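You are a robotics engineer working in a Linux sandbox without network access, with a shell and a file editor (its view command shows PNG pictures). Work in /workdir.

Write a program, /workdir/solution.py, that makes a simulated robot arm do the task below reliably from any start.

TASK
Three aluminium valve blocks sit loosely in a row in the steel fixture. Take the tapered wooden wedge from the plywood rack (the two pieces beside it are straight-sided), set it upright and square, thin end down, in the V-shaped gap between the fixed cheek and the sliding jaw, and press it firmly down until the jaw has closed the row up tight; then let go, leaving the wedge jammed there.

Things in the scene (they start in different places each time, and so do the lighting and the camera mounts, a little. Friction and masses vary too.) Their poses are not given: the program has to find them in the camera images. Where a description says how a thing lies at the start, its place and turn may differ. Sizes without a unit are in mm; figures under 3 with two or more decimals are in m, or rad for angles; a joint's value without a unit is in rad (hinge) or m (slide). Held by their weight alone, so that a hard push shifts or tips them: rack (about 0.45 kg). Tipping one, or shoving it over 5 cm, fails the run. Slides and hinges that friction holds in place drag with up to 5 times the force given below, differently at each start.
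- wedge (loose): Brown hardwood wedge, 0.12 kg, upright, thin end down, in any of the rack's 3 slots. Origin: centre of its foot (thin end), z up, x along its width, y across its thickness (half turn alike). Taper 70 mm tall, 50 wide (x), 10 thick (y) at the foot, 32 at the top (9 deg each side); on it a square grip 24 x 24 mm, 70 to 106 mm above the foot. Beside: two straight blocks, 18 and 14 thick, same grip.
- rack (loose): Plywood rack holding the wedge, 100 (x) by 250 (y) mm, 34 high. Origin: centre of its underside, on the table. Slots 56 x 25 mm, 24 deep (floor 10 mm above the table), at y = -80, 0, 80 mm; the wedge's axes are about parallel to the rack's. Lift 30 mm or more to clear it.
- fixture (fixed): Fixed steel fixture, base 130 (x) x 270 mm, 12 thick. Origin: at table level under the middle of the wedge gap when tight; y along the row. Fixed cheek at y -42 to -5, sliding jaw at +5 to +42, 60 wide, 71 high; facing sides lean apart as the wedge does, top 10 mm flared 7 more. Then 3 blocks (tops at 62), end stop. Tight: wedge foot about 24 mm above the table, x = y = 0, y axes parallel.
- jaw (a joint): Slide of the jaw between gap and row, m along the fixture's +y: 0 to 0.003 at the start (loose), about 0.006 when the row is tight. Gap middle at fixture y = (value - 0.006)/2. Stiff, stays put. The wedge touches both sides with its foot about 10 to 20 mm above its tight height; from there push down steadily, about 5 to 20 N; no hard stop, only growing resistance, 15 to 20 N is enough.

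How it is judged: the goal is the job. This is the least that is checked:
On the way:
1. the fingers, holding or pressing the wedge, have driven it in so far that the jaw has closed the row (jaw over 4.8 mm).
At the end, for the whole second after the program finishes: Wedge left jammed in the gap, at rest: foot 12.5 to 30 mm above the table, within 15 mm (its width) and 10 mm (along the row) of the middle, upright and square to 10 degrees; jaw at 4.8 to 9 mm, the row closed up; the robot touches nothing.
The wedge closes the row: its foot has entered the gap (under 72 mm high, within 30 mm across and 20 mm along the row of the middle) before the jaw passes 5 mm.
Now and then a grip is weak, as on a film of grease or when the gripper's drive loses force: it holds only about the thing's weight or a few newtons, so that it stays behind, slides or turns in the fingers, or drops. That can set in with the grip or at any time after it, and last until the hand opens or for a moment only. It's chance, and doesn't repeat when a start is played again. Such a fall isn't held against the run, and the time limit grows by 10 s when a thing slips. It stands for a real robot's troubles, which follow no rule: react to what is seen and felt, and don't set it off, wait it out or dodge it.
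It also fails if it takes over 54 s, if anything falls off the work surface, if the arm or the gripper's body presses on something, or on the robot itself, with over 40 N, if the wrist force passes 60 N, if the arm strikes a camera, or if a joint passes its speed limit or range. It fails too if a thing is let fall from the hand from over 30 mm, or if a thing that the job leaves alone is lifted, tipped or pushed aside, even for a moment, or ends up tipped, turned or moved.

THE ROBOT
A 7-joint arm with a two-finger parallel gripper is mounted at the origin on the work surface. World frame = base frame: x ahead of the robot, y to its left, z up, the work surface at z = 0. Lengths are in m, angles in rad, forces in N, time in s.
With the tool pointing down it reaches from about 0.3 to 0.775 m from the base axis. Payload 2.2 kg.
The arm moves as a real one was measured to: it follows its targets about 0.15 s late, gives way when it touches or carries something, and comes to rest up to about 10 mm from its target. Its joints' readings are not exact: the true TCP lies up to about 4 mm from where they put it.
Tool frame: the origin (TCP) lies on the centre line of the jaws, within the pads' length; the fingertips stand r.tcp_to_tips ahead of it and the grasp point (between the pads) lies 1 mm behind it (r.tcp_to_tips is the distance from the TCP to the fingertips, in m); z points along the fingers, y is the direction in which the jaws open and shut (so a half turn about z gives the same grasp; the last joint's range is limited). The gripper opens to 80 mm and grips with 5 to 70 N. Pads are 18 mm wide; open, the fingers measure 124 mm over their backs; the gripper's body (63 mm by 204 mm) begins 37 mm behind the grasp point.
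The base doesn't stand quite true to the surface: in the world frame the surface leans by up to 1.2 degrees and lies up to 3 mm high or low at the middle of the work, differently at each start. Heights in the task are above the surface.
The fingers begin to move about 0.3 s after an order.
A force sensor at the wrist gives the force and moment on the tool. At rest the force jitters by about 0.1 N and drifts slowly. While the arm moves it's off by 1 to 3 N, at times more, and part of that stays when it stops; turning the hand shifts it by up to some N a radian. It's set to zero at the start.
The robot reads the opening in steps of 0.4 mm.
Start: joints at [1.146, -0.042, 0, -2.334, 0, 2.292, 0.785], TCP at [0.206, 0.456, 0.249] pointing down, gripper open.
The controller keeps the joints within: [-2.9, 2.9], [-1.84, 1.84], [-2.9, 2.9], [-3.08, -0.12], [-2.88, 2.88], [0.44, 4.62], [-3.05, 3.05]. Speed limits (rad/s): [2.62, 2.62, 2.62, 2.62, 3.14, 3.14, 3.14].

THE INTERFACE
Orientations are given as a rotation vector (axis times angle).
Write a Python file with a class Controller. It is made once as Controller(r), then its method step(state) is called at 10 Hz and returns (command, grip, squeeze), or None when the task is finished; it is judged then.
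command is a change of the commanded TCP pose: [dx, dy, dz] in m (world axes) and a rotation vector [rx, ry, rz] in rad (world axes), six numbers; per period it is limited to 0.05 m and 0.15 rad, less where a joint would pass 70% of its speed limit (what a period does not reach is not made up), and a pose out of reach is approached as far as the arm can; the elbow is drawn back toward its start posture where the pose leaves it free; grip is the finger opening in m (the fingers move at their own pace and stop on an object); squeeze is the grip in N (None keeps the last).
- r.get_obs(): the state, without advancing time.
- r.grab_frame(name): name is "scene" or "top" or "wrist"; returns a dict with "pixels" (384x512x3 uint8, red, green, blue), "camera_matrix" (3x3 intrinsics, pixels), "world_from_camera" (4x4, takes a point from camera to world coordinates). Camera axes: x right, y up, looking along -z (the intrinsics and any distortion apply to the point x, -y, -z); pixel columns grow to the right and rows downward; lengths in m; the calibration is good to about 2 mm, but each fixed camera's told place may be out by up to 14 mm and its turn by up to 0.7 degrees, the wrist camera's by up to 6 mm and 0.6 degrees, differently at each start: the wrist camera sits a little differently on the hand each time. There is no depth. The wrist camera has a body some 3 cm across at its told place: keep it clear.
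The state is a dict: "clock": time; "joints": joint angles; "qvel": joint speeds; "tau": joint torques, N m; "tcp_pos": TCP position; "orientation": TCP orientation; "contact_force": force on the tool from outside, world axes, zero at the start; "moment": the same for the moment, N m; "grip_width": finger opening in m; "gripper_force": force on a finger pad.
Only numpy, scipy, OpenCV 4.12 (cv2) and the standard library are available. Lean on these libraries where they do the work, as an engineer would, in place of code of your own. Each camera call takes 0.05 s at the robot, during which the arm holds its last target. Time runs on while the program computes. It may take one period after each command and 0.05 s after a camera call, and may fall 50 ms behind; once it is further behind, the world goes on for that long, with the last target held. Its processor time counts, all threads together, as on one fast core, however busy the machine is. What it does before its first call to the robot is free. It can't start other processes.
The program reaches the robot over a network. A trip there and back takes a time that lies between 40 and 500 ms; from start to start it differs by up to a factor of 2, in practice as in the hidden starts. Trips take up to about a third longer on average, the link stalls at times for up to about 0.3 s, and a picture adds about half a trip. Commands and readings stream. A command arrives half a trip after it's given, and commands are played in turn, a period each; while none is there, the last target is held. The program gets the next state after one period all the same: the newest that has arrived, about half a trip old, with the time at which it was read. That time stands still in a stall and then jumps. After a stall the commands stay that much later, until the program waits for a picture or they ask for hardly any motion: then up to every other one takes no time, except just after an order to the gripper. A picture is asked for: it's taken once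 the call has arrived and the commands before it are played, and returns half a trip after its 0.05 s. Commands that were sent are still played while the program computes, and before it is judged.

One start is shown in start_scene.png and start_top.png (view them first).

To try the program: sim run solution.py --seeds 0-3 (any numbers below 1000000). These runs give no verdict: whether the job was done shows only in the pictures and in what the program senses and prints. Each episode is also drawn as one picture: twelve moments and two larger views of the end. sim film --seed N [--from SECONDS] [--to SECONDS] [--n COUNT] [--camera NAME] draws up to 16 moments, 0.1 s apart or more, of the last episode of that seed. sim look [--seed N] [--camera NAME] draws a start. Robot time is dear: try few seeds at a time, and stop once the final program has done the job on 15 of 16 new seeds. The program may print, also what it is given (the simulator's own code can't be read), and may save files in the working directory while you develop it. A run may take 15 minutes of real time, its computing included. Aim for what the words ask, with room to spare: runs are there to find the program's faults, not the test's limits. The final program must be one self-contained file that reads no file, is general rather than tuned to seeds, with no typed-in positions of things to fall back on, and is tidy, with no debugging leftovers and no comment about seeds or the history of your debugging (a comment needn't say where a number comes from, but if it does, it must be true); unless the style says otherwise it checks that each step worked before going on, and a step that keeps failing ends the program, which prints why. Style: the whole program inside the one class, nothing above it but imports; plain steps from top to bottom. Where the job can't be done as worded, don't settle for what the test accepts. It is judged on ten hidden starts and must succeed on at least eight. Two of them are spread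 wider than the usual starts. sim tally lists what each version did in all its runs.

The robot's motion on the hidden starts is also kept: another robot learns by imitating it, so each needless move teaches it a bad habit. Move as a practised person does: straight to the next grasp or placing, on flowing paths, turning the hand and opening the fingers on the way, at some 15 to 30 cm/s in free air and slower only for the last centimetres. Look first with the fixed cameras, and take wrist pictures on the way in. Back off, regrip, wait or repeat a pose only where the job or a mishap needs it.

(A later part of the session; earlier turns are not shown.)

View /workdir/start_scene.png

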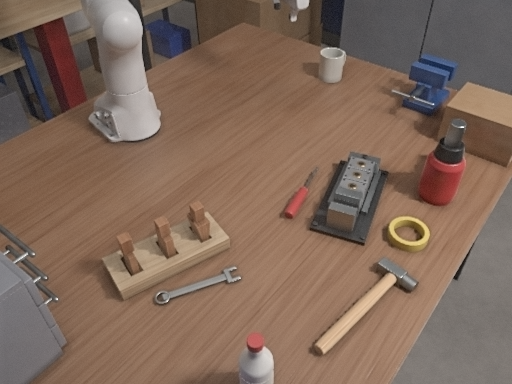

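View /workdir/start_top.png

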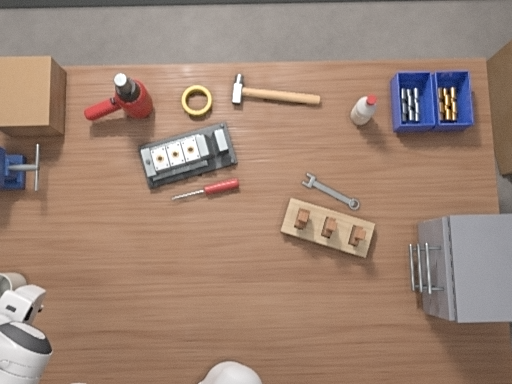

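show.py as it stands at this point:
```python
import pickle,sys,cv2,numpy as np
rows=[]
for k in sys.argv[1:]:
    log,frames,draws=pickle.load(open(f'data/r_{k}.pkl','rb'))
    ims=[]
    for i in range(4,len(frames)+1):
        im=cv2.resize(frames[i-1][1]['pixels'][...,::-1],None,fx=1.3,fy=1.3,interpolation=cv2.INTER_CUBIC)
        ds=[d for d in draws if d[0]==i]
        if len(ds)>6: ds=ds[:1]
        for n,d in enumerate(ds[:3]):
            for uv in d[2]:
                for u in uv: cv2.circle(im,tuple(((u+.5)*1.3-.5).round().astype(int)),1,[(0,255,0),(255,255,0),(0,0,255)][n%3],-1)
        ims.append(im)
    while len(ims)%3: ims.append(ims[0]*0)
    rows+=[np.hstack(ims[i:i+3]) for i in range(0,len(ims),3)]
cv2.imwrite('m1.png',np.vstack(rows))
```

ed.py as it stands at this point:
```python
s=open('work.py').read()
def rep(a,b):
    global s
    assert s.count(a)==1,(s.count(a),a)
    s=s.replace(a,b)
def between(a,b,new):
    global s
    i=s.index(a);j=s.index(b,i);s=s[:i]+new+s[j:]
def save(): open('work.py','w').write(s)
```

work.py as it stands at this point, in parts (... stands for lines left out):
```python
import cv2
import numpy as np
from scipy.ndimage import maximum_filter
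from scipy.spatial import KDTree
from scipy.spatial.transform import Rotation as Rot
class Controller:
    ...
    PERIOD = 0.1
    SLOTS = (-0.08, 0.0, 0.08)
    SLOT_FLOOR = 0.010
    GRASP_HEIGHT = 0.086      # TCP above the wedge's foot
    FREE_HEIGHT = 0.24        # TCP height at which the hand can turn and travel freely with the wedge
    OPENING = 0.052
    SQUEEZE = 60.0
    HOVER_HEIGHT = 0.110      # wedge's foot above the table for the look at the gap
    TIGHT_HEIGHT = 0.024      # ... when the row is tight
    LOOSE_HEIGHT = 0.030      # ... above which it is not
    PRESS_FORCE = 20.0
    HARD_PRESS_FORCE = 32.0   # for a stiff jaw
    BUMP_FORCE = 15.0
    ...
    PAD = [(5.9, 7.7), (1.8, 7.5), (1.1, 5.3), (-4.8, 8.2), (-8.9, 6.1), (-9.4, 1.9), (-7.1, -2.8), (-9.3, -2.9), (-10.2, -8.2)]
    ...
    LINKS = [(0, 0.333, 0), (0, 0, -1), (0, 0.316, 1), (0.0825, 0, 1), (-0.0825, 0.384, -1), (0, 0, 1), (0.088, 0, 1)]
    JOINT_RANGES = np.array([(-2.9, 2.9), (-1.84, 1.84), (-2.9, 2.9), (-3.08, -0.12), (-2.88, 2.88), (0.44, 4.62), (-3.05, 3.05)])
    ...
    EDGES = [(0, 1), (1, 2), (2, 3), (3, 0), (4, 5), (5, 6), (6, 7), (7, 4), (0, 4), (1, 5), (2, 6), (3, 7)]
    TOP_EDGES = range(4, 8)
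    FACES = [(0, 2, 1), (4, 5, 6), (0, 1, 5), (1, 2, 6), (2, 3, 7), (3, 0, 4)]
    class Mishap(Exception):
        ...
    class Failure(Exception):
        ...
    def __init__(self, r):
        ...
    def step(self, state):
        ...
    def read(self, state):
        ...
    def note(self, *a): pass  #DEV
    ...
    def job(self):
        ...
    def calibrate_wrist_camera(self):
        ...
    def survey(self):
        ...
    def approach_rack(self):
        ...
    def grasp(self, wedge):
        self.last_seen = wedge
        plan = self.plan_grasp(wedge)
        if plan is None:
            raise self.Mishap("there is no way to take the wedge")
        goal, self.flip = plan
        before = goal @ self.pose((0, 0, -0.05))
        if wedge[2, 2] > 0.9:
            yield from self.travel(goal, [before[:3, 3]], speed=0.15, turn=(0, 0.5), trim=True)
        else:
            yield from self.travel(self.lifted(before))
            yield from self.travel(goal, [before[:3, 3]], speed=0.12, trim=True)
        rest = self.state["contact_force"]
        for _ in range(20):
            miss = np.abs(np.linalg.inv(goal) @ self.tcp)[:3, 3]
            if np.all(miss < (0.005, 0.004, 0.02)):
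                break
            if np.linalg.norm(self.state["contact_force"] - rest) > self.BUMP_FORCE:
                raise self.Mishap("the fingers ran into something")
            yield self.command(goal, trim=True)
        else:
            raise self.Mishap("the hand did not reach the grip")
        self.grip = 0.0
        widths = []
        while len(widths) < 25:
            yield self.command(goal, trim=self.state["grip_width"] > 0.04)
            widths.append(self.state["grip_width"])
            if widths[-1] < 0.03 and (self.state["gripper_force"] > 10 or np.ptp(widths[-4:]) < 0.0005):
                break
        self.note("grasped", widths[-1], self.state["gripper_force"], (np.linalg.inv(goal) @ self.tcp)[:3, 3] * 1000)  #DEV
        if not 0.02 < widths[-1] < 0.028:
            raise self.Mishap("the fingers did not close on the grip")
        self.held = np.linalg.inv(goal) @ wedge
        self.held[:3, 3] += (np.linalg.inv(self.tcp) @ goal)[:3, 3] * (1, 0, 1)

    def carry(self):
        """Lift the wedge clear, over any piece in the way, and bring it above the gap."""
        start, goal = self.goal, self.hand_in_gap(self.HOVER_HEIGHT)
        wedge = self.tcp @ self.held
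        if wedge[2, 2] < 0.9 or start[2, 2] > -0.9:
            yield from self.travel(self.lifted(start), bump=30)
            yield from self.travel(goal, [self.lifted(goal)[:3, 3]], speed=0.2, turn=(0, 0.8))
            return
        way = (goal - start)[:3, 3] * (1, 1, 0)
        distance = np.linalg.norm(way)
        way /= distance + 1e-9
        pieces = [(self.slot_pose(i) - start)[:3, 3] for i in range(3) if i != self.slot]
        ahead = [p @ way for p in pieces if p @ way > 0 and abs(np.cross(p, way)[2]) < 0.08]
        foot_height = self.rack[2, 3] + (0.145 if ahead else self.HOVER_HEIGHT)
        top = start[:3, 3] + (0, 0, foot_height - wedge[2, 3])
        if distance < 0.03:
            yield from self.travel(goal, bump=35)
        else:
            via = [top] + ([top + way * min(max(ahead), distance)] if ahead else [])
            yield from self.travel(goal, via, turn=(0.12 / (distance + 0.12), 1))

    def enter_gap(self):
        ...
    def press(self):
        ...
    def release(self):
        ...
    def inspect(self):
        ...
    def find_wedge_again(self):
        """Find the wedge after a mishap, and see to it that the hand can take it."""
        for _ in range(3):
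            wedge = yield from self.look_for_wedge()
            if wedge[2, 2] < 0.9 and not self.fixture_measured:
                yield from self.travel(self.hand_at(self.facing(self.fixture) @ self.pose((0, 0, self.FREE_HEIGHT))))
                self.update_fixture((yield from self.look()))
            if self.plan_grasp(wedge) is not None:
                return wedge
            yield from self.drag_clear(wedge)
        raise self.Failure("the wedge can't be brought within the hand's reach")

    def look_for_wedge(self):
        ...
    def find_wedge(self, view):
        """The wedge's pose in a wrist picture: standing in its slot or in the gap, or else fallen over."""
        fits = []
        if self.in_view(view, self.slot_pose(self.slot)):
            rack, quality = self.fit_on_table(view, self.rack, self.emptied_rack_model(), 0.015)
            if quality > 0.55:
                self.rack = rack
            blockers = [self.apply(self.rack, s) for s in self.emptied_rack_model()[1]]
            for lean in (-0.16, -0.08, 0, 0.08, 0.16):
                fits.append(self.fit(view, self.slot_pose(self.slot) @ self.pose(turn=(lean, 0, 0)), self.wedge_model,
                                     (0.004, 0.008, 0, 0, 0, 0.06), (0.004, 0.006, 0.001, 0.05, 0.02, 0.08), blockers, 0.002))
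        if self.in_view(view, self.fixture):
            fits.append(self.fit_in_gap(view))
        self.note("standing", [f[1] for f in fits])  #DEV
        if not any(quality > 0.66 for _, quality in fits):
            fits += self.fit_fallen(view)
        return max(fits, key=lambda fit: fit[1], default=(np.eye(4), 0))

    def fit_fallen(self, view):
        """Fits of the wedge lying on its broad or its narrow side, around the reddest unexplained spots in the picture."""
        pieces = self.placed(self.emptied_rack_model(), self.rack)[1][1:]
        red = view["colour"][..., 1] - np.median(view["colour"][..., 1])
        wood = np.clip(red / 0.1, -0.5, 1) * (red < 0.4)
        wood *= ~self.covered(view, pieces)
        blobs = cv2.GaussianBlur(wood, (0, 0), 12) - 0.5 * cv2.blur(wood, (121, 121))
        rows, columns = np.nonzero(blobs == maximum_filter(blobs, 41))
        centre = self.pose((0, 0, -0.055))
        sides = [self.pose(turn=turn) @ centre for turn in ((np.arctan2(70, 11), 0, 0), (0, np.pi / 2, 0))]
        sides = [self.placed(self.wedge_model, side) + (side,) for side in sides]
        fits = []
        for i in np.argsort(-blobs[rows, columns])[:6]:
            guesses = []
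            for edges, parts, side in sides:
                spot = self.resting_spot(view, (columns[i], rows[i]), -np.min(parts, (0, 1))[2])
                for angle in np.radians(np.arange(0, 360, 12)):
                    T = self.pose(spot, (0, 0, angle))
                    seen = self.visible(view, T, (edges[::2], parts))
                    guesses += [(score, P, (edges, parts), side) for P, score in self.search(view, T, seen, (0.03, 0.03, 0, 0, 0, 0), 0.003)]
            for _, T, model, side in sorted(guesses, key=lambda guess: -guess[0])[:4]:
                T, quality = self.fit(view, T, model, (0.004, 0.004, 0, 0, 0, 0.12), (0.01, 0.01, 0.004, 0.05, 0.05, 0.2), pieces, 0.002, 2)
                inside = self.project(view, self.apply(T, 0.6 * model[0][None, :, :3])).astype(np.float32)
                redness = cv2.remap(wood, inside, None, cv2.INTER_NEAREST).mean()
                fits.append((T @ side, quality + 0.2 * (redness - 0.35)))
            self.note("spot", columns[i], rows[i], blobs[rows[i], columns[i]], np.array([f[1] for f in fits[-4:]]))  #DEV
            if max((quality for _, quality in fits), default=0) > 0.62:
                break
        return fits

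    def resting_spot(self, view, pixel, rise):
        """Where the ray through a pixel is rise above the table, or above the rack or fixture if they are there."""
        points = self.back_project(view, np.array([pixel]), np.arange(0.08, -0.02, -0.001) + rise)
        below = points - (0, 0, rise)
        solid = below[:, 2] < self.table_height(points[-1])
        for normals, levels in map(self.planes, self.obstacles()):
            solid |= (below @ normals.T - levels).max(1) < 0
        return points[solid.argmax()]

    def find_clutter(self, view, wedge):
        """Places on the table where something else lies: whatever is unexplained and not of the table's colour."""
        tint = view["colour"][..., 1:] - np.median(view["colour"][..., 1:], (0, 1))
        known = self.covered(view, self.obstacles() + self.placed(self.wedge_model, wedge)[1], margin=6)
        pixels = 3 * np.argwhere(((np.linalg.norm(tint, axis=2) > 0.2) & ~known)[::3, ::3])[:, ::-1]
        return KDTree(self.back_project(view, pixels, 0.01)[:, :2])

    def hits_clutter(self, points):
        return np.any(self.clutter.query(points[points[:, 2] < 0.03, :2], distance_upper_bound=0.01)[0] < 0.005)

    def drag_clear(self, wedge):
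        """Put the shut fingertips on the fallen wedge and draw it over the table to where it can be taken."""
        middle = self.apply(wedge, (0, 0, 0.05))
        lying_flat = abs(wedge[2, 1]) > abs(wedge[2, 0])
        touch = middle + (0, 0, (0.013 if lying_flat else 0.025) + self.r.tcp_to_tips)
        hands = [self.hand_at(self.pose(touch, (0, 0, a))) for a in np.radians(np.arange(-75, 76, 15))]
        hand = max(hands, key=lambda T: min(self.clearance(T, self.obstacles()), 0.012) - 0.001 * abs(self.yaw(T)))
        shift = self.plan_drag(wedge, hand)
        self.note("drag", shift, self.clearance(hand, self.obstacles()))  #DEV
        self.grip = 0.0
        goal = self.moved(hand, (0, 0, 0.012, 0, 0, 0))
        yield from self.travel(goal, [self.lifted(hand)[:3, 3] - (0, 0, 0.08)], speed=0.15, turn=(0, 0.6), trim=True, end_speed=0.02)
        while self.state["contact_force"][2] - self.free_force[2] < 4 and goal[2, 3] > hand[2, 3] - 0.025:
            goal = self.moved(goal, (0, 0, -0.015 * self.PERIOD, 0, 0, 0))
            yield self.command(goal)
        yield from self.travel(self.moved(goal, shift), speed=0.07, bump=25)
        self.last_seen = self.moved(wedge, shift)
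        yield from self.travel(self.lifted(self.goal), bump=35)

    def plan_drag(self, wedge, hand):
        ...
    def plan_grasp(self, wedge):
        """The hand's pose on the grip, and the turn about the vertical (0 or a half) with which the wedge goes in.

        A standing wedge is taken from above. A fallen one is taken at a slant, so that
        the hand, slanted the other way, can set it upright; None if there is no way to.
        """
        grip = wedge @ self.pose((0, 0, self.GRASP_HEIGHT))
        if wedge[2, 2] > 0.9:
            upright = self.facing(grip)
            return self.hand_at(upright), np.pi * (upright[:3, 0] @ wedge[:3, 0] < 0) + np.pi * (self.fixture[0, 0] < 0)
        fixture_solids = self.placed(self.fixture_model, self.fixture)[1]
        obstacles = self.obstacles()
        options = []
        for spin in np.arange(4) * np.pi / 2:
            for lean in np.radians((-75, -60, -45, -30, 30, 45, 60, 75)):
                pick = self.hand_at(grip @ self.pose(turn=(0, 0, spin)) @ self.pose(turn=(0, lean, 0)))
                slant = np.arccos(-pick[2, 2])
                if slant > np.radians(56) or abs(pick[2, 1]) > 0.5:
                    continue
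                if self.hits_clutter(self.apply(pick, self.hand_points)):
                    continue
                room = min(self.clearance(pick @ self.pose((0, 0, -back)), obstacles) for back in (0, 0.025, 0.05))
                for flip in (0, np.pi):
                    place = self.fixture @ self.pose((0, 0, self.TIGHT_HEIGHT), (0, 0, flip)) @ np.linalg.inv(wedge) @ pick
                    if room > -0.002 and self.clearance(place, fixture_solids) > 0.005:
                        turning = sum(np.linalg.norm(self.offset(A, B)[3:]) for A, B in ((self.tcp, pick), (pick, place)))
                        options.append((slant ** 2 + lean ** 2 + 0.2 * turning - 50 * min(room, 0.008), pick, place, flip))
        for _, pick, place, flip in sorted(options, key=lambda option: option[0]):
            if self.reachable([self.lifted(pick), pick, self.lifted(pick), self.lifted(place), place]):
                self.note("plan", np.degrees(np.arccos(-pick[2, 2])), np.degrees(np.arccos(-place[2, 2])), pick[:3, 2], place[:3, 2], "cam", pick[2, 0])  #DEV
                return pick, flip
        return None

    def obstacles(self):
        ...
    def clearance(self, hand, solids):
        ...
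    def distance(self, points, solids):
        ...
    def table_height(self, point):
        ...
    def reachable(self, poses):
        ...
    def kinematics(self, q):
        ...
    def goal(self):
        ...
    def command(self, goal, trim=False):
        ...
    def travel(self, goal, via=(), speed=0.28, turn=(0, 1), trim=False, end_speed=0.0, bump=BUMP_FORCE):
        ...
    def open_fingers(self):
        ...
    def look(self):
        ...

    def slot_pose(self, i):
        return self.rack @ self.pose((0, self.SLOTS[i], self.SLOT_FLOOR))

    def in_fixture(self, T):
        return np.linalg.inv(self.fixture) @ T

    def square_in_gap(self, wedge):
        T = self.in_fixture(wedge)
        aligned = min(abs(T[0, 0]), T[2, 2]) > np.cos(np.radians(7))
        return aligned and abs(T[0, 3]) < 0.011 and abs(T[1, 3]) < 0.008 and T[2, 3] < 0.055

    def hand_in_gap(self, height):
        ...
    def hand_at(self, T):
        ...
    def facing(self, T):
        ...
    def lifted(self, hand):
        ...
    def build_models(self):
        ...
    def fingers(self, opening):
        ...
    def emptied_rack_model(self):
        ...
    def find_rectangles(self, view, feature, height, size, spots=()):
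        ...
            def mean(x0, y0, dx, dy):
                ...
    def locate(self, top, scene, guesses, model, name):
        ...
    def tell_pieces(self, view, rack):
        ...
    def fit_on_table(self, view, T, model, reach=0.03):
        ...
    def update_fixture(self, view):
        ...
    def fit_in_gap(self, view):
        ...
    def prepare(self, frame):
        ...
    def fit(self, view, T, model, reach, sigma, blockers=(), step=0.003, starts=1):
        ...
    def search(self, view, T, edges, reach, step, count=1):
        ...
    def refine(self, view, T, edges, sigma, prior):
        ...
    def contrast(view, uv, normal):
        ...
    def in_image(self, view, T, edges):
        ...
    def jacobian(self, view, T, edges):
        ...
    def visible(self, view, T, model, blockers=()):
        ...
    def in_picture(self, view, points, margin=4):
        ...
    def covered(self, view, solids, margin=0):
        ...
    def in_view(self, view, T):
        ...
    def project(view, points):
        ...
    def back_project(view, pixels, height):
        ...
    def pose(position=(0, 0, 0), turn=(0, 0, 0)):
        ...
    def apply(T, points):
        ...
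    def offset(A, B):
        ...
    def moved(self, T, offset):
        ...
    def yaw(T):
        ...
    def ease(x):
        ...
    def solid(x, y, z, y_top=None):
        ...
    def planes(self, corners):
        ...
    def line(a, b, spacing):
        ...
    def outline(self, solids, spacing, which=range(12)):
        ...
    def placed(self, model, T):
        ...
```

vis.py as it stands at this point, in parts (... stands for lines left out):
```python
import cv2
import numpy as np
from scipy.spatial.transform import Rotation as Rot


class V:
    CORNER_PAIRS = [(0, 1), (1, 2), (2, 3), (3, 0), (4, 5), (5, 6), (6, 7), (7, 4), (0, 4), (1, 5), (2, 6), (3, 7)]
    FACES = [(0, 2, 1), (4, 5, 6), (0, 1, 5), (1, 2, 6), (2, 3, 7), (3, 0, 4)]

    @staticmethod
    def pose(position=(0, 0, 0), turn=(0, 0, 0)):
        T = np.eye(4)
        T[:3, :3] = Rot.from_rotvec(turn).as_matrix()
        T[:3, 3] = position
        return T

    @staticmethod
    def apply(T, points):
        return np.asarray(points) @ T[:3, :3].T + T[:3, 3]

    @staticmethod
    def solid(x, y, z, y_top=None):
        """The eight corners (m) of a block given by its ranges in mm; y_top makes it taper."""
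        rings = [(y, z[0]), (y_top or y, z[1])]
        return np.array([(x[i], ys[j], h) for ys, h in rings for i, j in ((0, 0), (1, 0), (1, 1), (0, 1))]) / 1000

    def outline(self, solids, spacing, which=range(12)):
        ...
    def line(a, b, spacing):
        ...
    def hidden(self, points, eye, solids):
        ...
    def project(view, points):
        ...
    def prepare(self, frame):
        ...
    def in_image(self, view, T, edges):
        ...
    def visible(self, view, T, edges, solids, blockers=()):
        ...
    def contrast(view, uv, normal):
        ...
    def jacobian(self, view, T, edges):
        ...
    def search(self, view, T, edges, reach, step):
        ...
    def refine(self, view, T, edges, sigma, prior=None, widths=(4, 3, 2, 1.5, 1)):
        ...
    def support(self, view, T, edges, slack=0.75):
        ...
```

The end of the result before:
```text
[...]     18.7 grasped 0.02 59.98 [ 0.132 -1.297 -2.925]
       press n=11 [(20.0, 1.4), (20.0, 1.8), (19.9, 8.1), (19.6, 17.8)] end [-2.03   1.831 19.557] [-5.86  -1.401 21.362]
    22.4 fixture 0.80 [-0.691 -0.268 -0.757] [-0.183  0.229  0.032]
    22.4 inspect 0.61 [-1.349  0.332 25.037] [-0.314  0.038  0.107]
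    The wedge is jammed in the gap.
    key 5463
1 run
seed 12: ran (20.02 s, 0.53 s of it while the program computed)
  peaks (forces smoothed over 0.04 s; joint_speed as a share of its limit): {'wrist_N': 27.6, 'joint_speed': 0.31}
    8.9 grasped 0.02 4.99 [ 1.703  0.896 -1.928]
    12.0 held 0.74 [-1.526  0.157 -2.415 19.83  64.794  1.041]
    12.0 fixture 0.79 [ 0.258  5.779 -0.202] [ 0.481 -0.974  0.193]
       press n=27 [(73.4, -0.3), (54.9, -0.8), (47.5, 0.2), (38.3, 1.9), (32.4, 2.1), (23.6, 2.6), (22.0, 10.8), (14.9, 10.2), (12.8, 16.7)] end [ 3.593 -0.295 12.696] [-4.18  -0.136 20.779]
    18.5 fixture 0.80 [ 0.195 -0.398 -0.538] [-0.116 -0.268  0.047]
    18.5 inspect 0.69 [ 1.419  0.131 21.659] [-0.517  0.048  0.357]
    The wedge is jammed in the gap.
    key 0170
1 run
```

```bash
cd /workdir; python3 show.py 3493 2771 ; cp m1.png m2.png; python3 offc.py 4 | grep -E "spot|data| q "; ls -t pics | head -8
```

View /workdir/m2.png

View /workdir/m1.png

```text
data/c_3493_20526.pkl
11.2 spot 298 168 0.7093167 [0.47  0.346 0.457 0.39 ]
11.2 spot 448 171 0.35673785 [0.272 0.267 0.273 0.3  ]
11.2 spot 228 290 0.3446201 [0.394 0.406 0.434 0.389]
11.2 spot 0 280 0.31352383 [0.452 0.4   0.301 0.342]
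11.2 spot 461 0 0.26403934 [0.376 0.38  0.309 0.363]
11.2 spot 496 230 0.24747755 [0.326 0.313 0.207 0.191]
  q 0.47 [0.472 0.088 0.025] [-1.    -0.024  0.01 ] last [0.411 0.099 0.108] cpu 3.8
data/c_2771_20635.pkl
12.0 spot 310 133 0.6245552 [0.629 0.603 0.618 0.469]
  q 0.63 [0.633 0.062 0.022] [ 0.983  0.181 -0.007] last [0.626 0.092 0.116] cpu 0.6
data/c_1643_20700.pkl
12.8 spot 358 176 0.721332 [0.423 0.405 0.444 0.262]
12.8 spot 457 277 0.3309262 [0.278 0.244 0.206 0.275]
12.8 spot 0 0 0.30863386 [0.195 0.197 0.19  0.181]
12.8 spot 218 0 0.30035222 [0.444 0.395 0.493 0.356]
12.8 spot 460 203 0.21250811 [0.256 0.25  0.247 0.189]
12.8 spot 323 0 0.19173606 [0.382 0.394 0.388 0.404]
  q 0.61 [ 0.568 -0.422  0.011] [ 0.01  -0.013  1.   ] last [ 0.595 -0.335  0.141] cpu 2.8
data/c_1252_20798.pkl
10.6 spot 287 281 0.55031896 [0.677 0.424 0.674 0.472]
  q 0.68 [ 0.352 -0.138  0.024] [-0.998 -0.059 -0.022] last [ 0.447 -0.099  0.146] cpu 0.7
data/c_5463_20857.pkl
  q 0.67 [0.516 0.159 0.02 ] [-0.012 -0.015  1.   ] last [0.514 0.154 0.059] cpu 0.3
film_32_12.png
film_31_13.png
film_30_11.png
film_29_10.png
film_28_9.png
film_27_6.png
part_0_7.png
film_26_9.png
```

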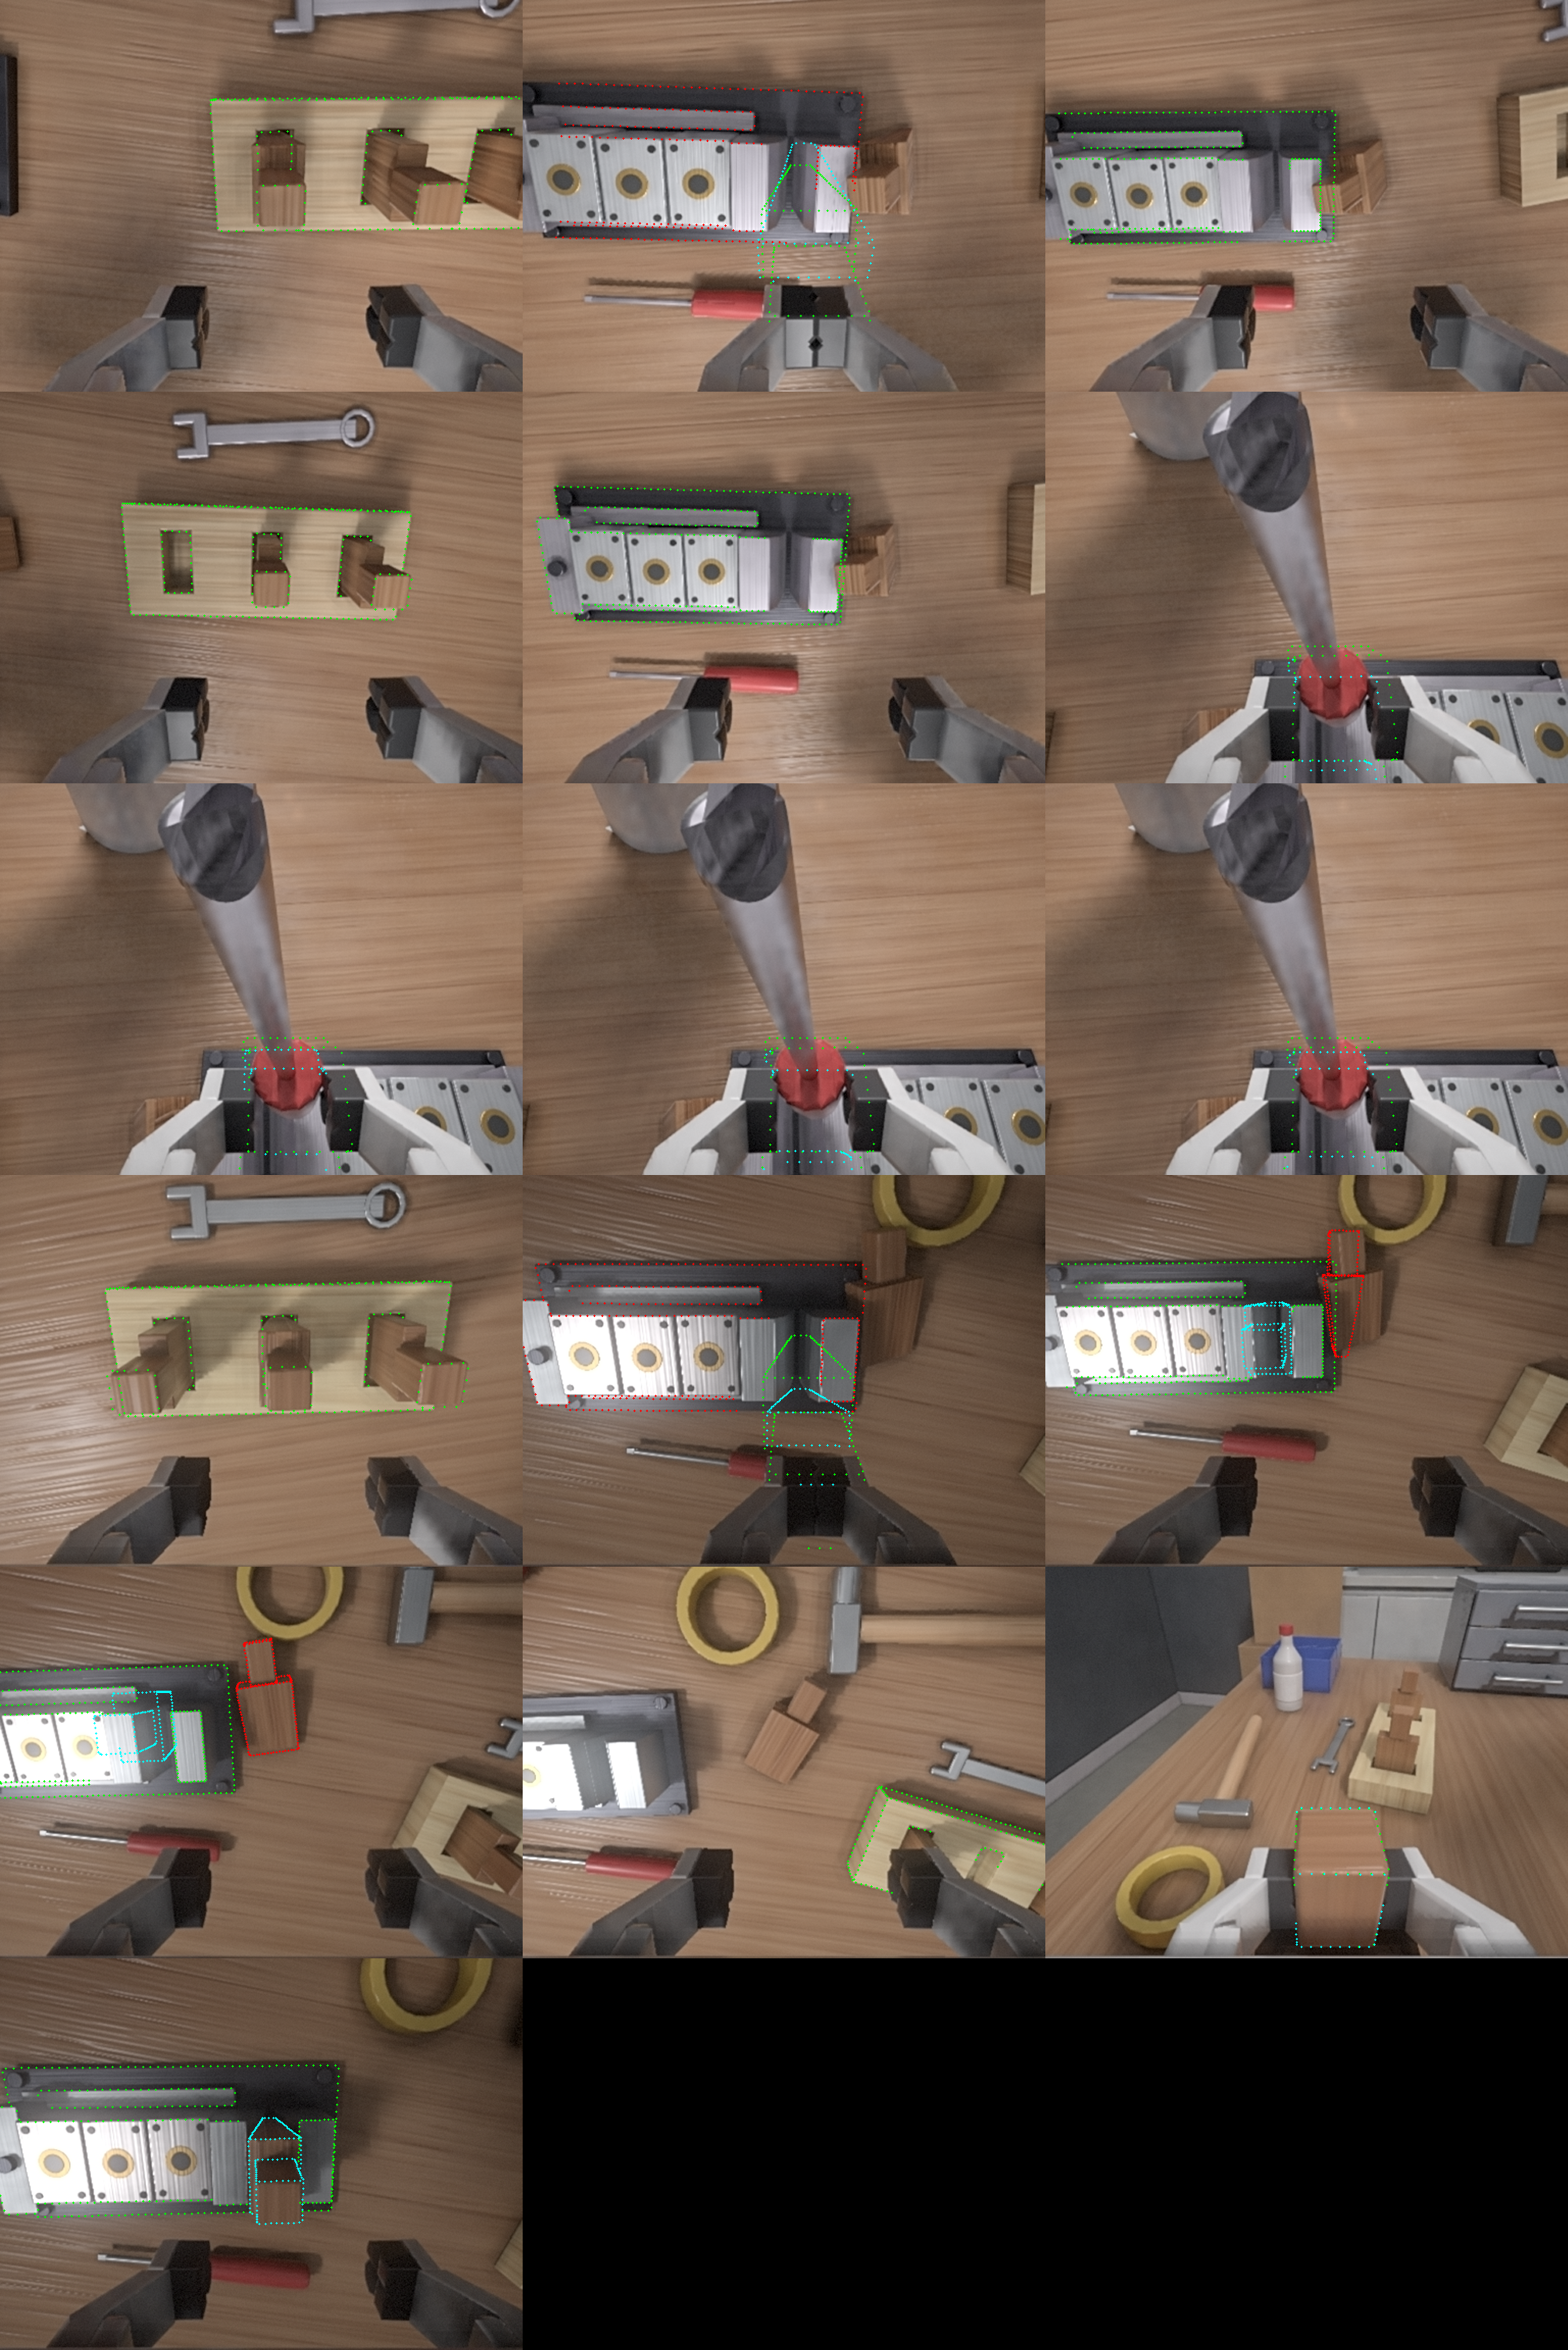

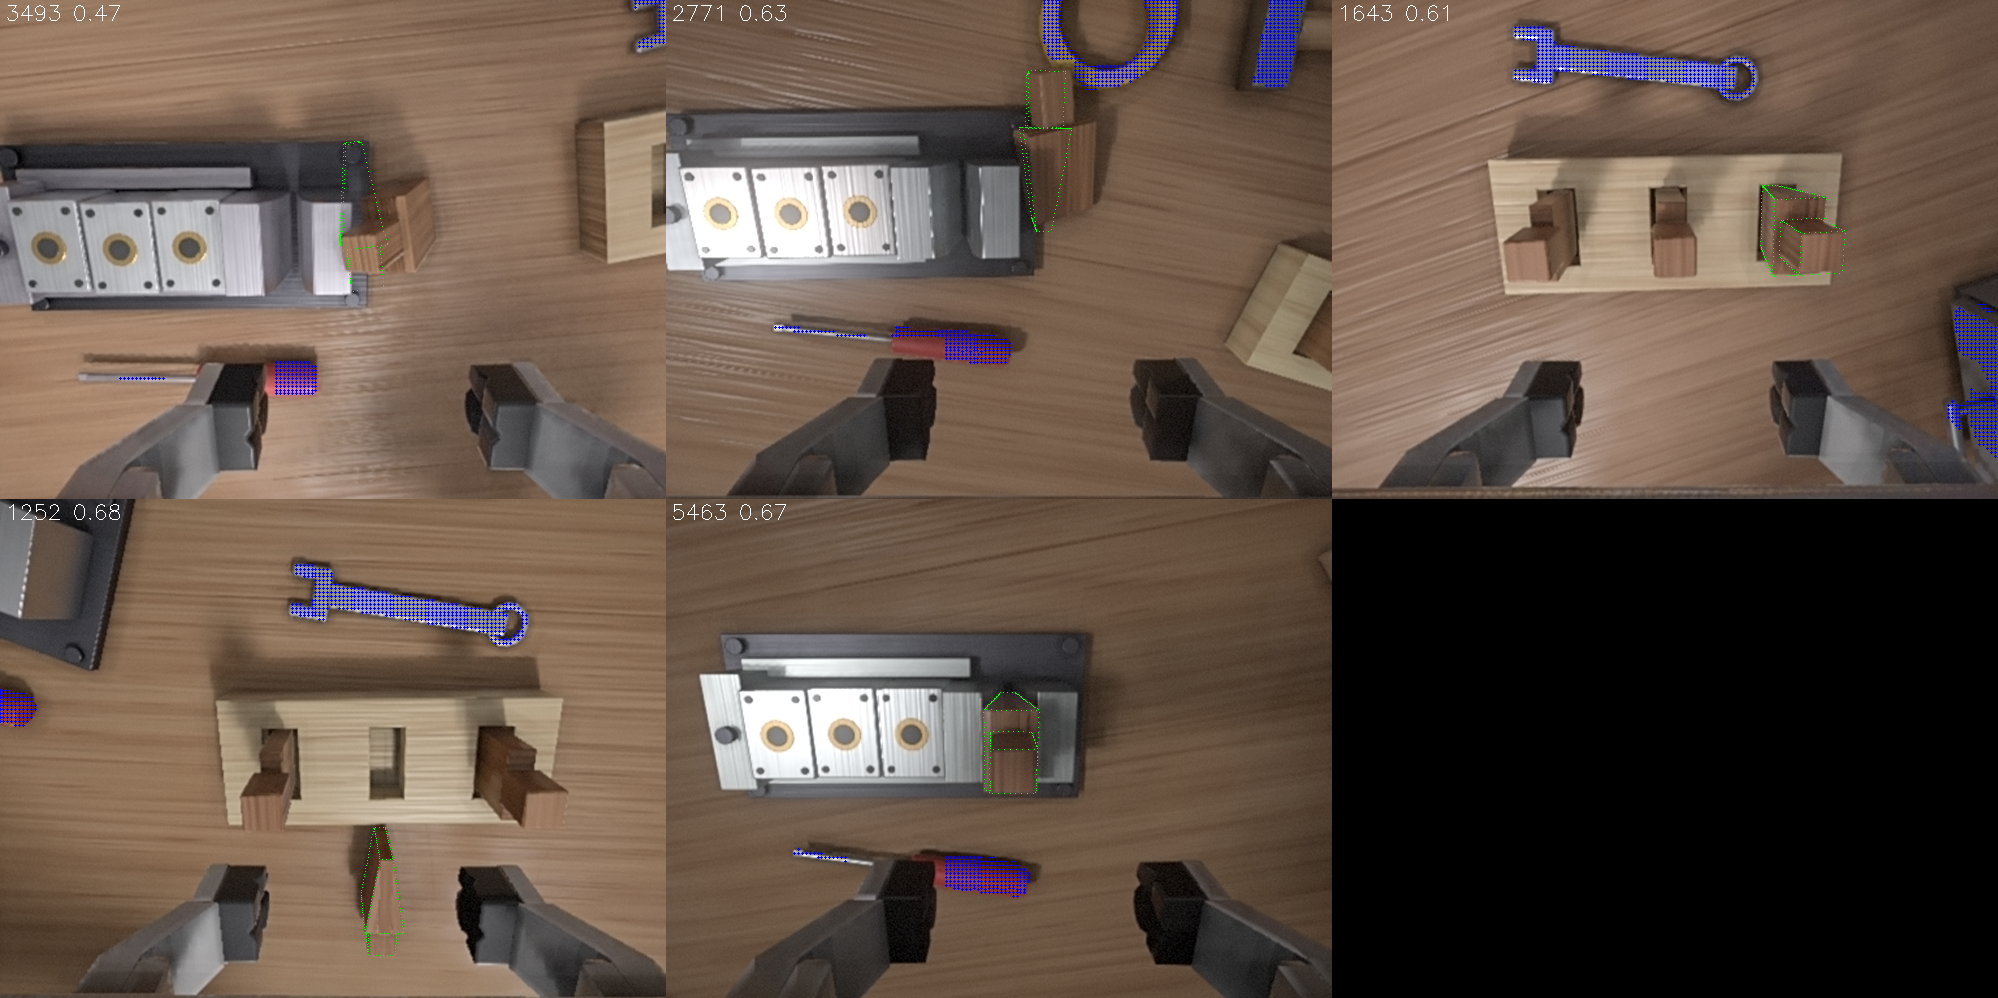

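```bash
cd /workdir; python3 - <<'E'
from ed import *
between("    def fit_fallen(","    def resting_spot(",'''    def fit_fallen(self, view):
        """Fits of the fallen wedge around the reddest unexplained spots in the picture: lying flat, or else leaning."""
        red, yellow = cv2.split(view["colour"][..., 1:] - np.median(view["colour"][..., 1:], (0, 1)))
        foreign = (red > 0.3) | (red + yellow < -0.25) | (red < -0.07)
        wood = np.where(foreign, -1, np.clip(red / 0.1, -0.3, 1)).astype(np.float32)
        pieces = self.placed(self.emptied_rack_model(), self.rack)[1][1:]
        wood[self.covered(view, pieces)] = 0
        blobs = cv2.GaussianBlur(wood.clip(-0.3), (0, 0), 12) - 0.5 * cv2.blur(wood.clip(-0.3), (121, 121))
        spots = np.argwhere(blobs == maximum_filter(blobs, 41))
        spots = spots[np.argsort(-blobs[tuple(spots.T)]), ::-1]
        view = dict(view, blockers=view["blockers"] + pieces, wood=wood)
        flat = [(np.arctan2(70, 11), 0, 0), (0, np.pi / 2, 0)]
        leaning = [tilt * np.array([np.cos(a), np.sin(a), 0]) for tilt in np.radians((25, 45, 65, 85, 105))
                   for a in np.linspace(0, np.pi, round(7 * np.sin(tilt)), endpoint=False)]
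        fits = []
        for i, tilts in [(0, flat), (0, leaning), (1, flat), (2, flat), (3, flat), (1, leaning)]:
            fits += self.fit_at_spot(view, spots[i], tilts)
            self.note("spot", i, len(tilts), spots[i], np.sort([f[1] for f in fits])[-4:])  #DEV
            if max(quality for _, quality in fits) > 0.66:
                break
        return fits

    def fit_at_spot(self, view, pixel, tilts):
        """Try the wedge at a pixel in each tilt and all headings: first in a blurred picture, then the best ones sharply."""
        blurred = dict(view, slopes=[3 * cv2.GaussianBlur(s, (0, 0), 2.5) for s in view["slopes"]])
        guesses = []
        for tilt in tilts:
            tilted = self.pose(turn=tilt) @ self.pose((0, 0, -0.055))
            edges, parts = self.placed(self.wedge_model, tilted)
            spot = self.resting_spot(view, pixel, -np.min(parts, (0, 1))[2])
            for heading in np.radians(np.arange(0, 360, 15)):
                T = self.pose(spot, (0, 0, heading))
                seen = self.visible(dict(view, blockers=[]), T, (edges[::3], parts))
                for P, score in self.search(blurred, T, seen, (0.025, 0.025, 0, 0, 0, 0), 0.005):
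                    guesses.append((score + self.woodiness(view, P @ tilted), P, (edges, parts), tilted))
        fits = [(np.eye(4), 0.0)]
        slack = 0.05 if len(tilts) < 3 else 0.3
        for _, T, model, tilted in sorted(guesses, key=lambda guess: -guess[0])[:4 + len(tilts) // 2]:
            sigma = (0.01, 0.01, 0.004, slack, slack, 0.2)
            T, _ = self.fit(blurred, T, model, (0.003, 0.003, 0, slack / 3, slack / 3, 0.09), sigma)
            T, quality = self.fit(view, T, model, (0.002, 0.002, 0, 0, 0, 0.03), sigma, step=0.001)
            fits.append((T @ tilted, quality + self.woodiness(view, T @ tilted)))
        return fits

    def woodiness(self, view, wedge):
        """A bonus if the picture has the wedge's colour where the wedge would be, a penalty if it has a foreign one."""
        points = self.wedge_model[0][None, ::2, :3] * (0.7, 0.7, 0.9) + (0, 0, 0.005)
        wood = cv2.remap(view["wood"], self.project(view, self.apply(wedge, points)).astype(np.float32), None, cv2.INTER_NEAREST)
        return 0.15 * (wood.mean() - 0.35) - 0.5 * np.mean(wood == -1)

''')
rep('''        if wedge[2, 2] > 0.9:
            upright =''','''        if self.standing(wedge):
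            upright =''')
rep('''        if wedge[2, 2] > 0.9:
            yield from''','''        if self.standing(wedge):
            yield from''')
rep("if wedge[2, 2] < 0.9 and not self.fixture_measured","if not self.standing(wedge) and not self.fixture_measured")
rep("if wedge[2, 2] < 0.9 or start[2, 2] > -0.9:","if not self.standing(wedge) or start[2, 2] > -0.9:")
rep("np.radians((-75, -60, -45, -30, 30, 45, 60, 75))","np.radians(np.arange(-75, 76, 15))")
rep('''    def square_in_gap(''','''    @staticmethod
    def standing(wedge):
        return wedge[2, 2] > np.cos(np.radians(15))

    def square_in_gap(''')
rep('''        lying_flat = abs(wedge[2, 1]) > abs(wedge[2, 0])
        touch = middle + (0, 0, (0.013 if lying_flat else 0.025) + self.r.tcp_to_tips)
''','''        normals, levels = self.planes(self.apply(wedge, self.wedge_model[1][0]))
        upper = normals[:, 2] > 0.01
        touch = middle + (0, 0, ((levels - normals @ middle)[upper] / normals[upper, 2]).min() + self.r.tcp_to_tips)
''')
rep("if not any(quality > 0.66 for _, quality in fits):","if not any(quality > 0.6 for _, quality in fits):")
save()
E
python3 offc.py | grep -E "spot|data| q |plan|drag|FAIL"
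```

View /workdir/m1.png

```text
data/c_2771_20217.pkl
12.1 spot 0 2 [328 156] [0.485 0.492 0.492 0.665]
  q 0.67 [0.62  0.019 0.002] [0.954 0.275 0.122] last [0.626 0.092 0.116] cpu 0.8
12.1 plan 24.00 59.96 [-0.345 -0.215 -0.914] [ 0.165 -0.85  -0.501] cam -0.39
12.1 plan 24.00 59.96 [-0.345 -0.215 -0.914] [ 0.165 -0.85  -0.501] cam -0.39
12.1 drag [-0.    -0.085  0.     0.     0.     0.   ] 0.01
data/c_3493_20224.pkl
11.5 spot 0 2 [315 202] [0.559 0.565 0.673 0.707]
  q 0.71 [0.389 0.019 0.01 ] [-0.753  0.63   0.188] last [0.41  0.098 0.108] cpu 0.6
11.5 plan 35.34 45.50 [ 0.515 -0.264 -0.816] [ 0.051  0.711 -0.701] cam -0.55
11.5 plan 35.34 45.50 [ 0.515 -0.264 -0.816] [ 0.051  0.711 -0.701] cam -0.55
11.5 drag [ 0.134 -0.078  0.     0.     0.     0.   ] 0.01
data/c_6462_20260.pkl
11.7 spot 0 2 [298 170] [0.394 0.402 0.453 0.471]
11.7 spot 0 28 [298 170] [0.529 0.574 0.614 0.621]
11.7 spot 1 2 [  0 347] [0.529 0.574 0.614 0.621]
11.7 spot 2 2 [235 174] [0.614 0.621 0.651 0.652]
11.7 spot 3 2 [55 66] [0.614 0.621 0.651 0.652]
11.7 spot 1 28 [  0 347] [0.614 0.621 0.651 0.652]
  q 0.65 [0.515 0.006 0.004] [-0.267  0.947  0.181] last [0.51  0.072 0.108] cpu 5.6
11.7 plan 4.75 75.21 [ 0.002 -0.083 -0.997] [-0.196  0.947 -0.255] cam 0.08
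data/c_1251_20265.pkl
12.5 spot 0 2 [173 190] [0.287 0.524 0.554 0.699]
  q 0.7 [0.546 0.021 0.079] [0.235 0.956 0.175] last [0.544 0.011 0.123] cpu 0.6
12.5 plan 34.90 46.14 [-0.141 -0.555 -0.82 ] [ 0.13   0.709 -0.693] cam -0.57
data/c_3493_20526.pkl
11.2 spot 0 2 [298 168] [0.322 0.337 0.421 0.447]
11.2 spot 0 28 [298 168] [0.56  0.576 0.636 0.636]
11.2 spot 1 2 [449 172] [0.56  0.576 0.636 0.636]
11.2 spot 2 2 [  0 281] [0.56  0.576 0.636 0.636]
11.2 spot 3 2 [461   0] [0.56  0.576 0.636 0.636]
11.2 spot 1 28 [449 172] [0.56  0.576 0.636 0.636]
  q 0.64 [0.416 0.034 0.005] [-0.05   0.547  0.836] last [0.411 0.099 0.108] cpu 7.9
11.2 plan 18.31 15.51 [ 0.031 -0.313 -0.949] [ 0.006  0.267 -0.964] cam -0.31
data/c_2771_20635.pkl
12.0 spot 0 2 [310 133] [0.463 0.58  0.599 0.623]
12.0 spot 0 28 [310 133] [0.665 0.669 0.675 0.678]
  q 0.68 [0.641 0.046 0.011] [0.92  0.327 0.217] last [0.626 0.092 0.116] cpu 3.5
12.0 plan 22.16 59.96 [-0.362  0.105 -0.926] [-0.174  0.848 -0.501] cam -0.28
12.0 plan 22.16 59.96 [-0.362  0.105 -0.926] [-0.174  0.848 -0.501] cam -0.28
12.0 drag [-0.028 -0.048  0.     0.     0.     0.   ] 0.01
data/c_1643_20700.pkl
  q 0.61 [ 0.568 -0.422  0.011] [ 0.01  -0.013  1.   ] last [ 0.595 -0.335  0.141] cpu 0.1
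data/c_1252_20798.pkl
10.6 spot 0 2 [287 281] [0.436 0.442 0.454 0.68 ]
  q 0.68 [ 0.353 -0.138  0.026] [-0.998 -0.061 -0.03 ] last [ 0.447 -0.099  0.146] cpu 0.4
10.6 plan 31.71 60.00 [ 0.525  0.034 -0.851] [-0.821  0.276 -0.5  ] cam 0.53
10.6 plan 31.71 60.00 [ 0.525  0.034 -0.851] [-0.821  0.276 -0.5  ] cam 0.53
10.6 drag [-0.    -0.155  0.     0.     0.     0.   ] 0.05
data/c_5463_20857.pkl
  q 0.67 [0.516 0.159 0.02 ] [-0.012 -0.015  1.   ] last [0.514 0.154 0.059] cpu 0.1
```

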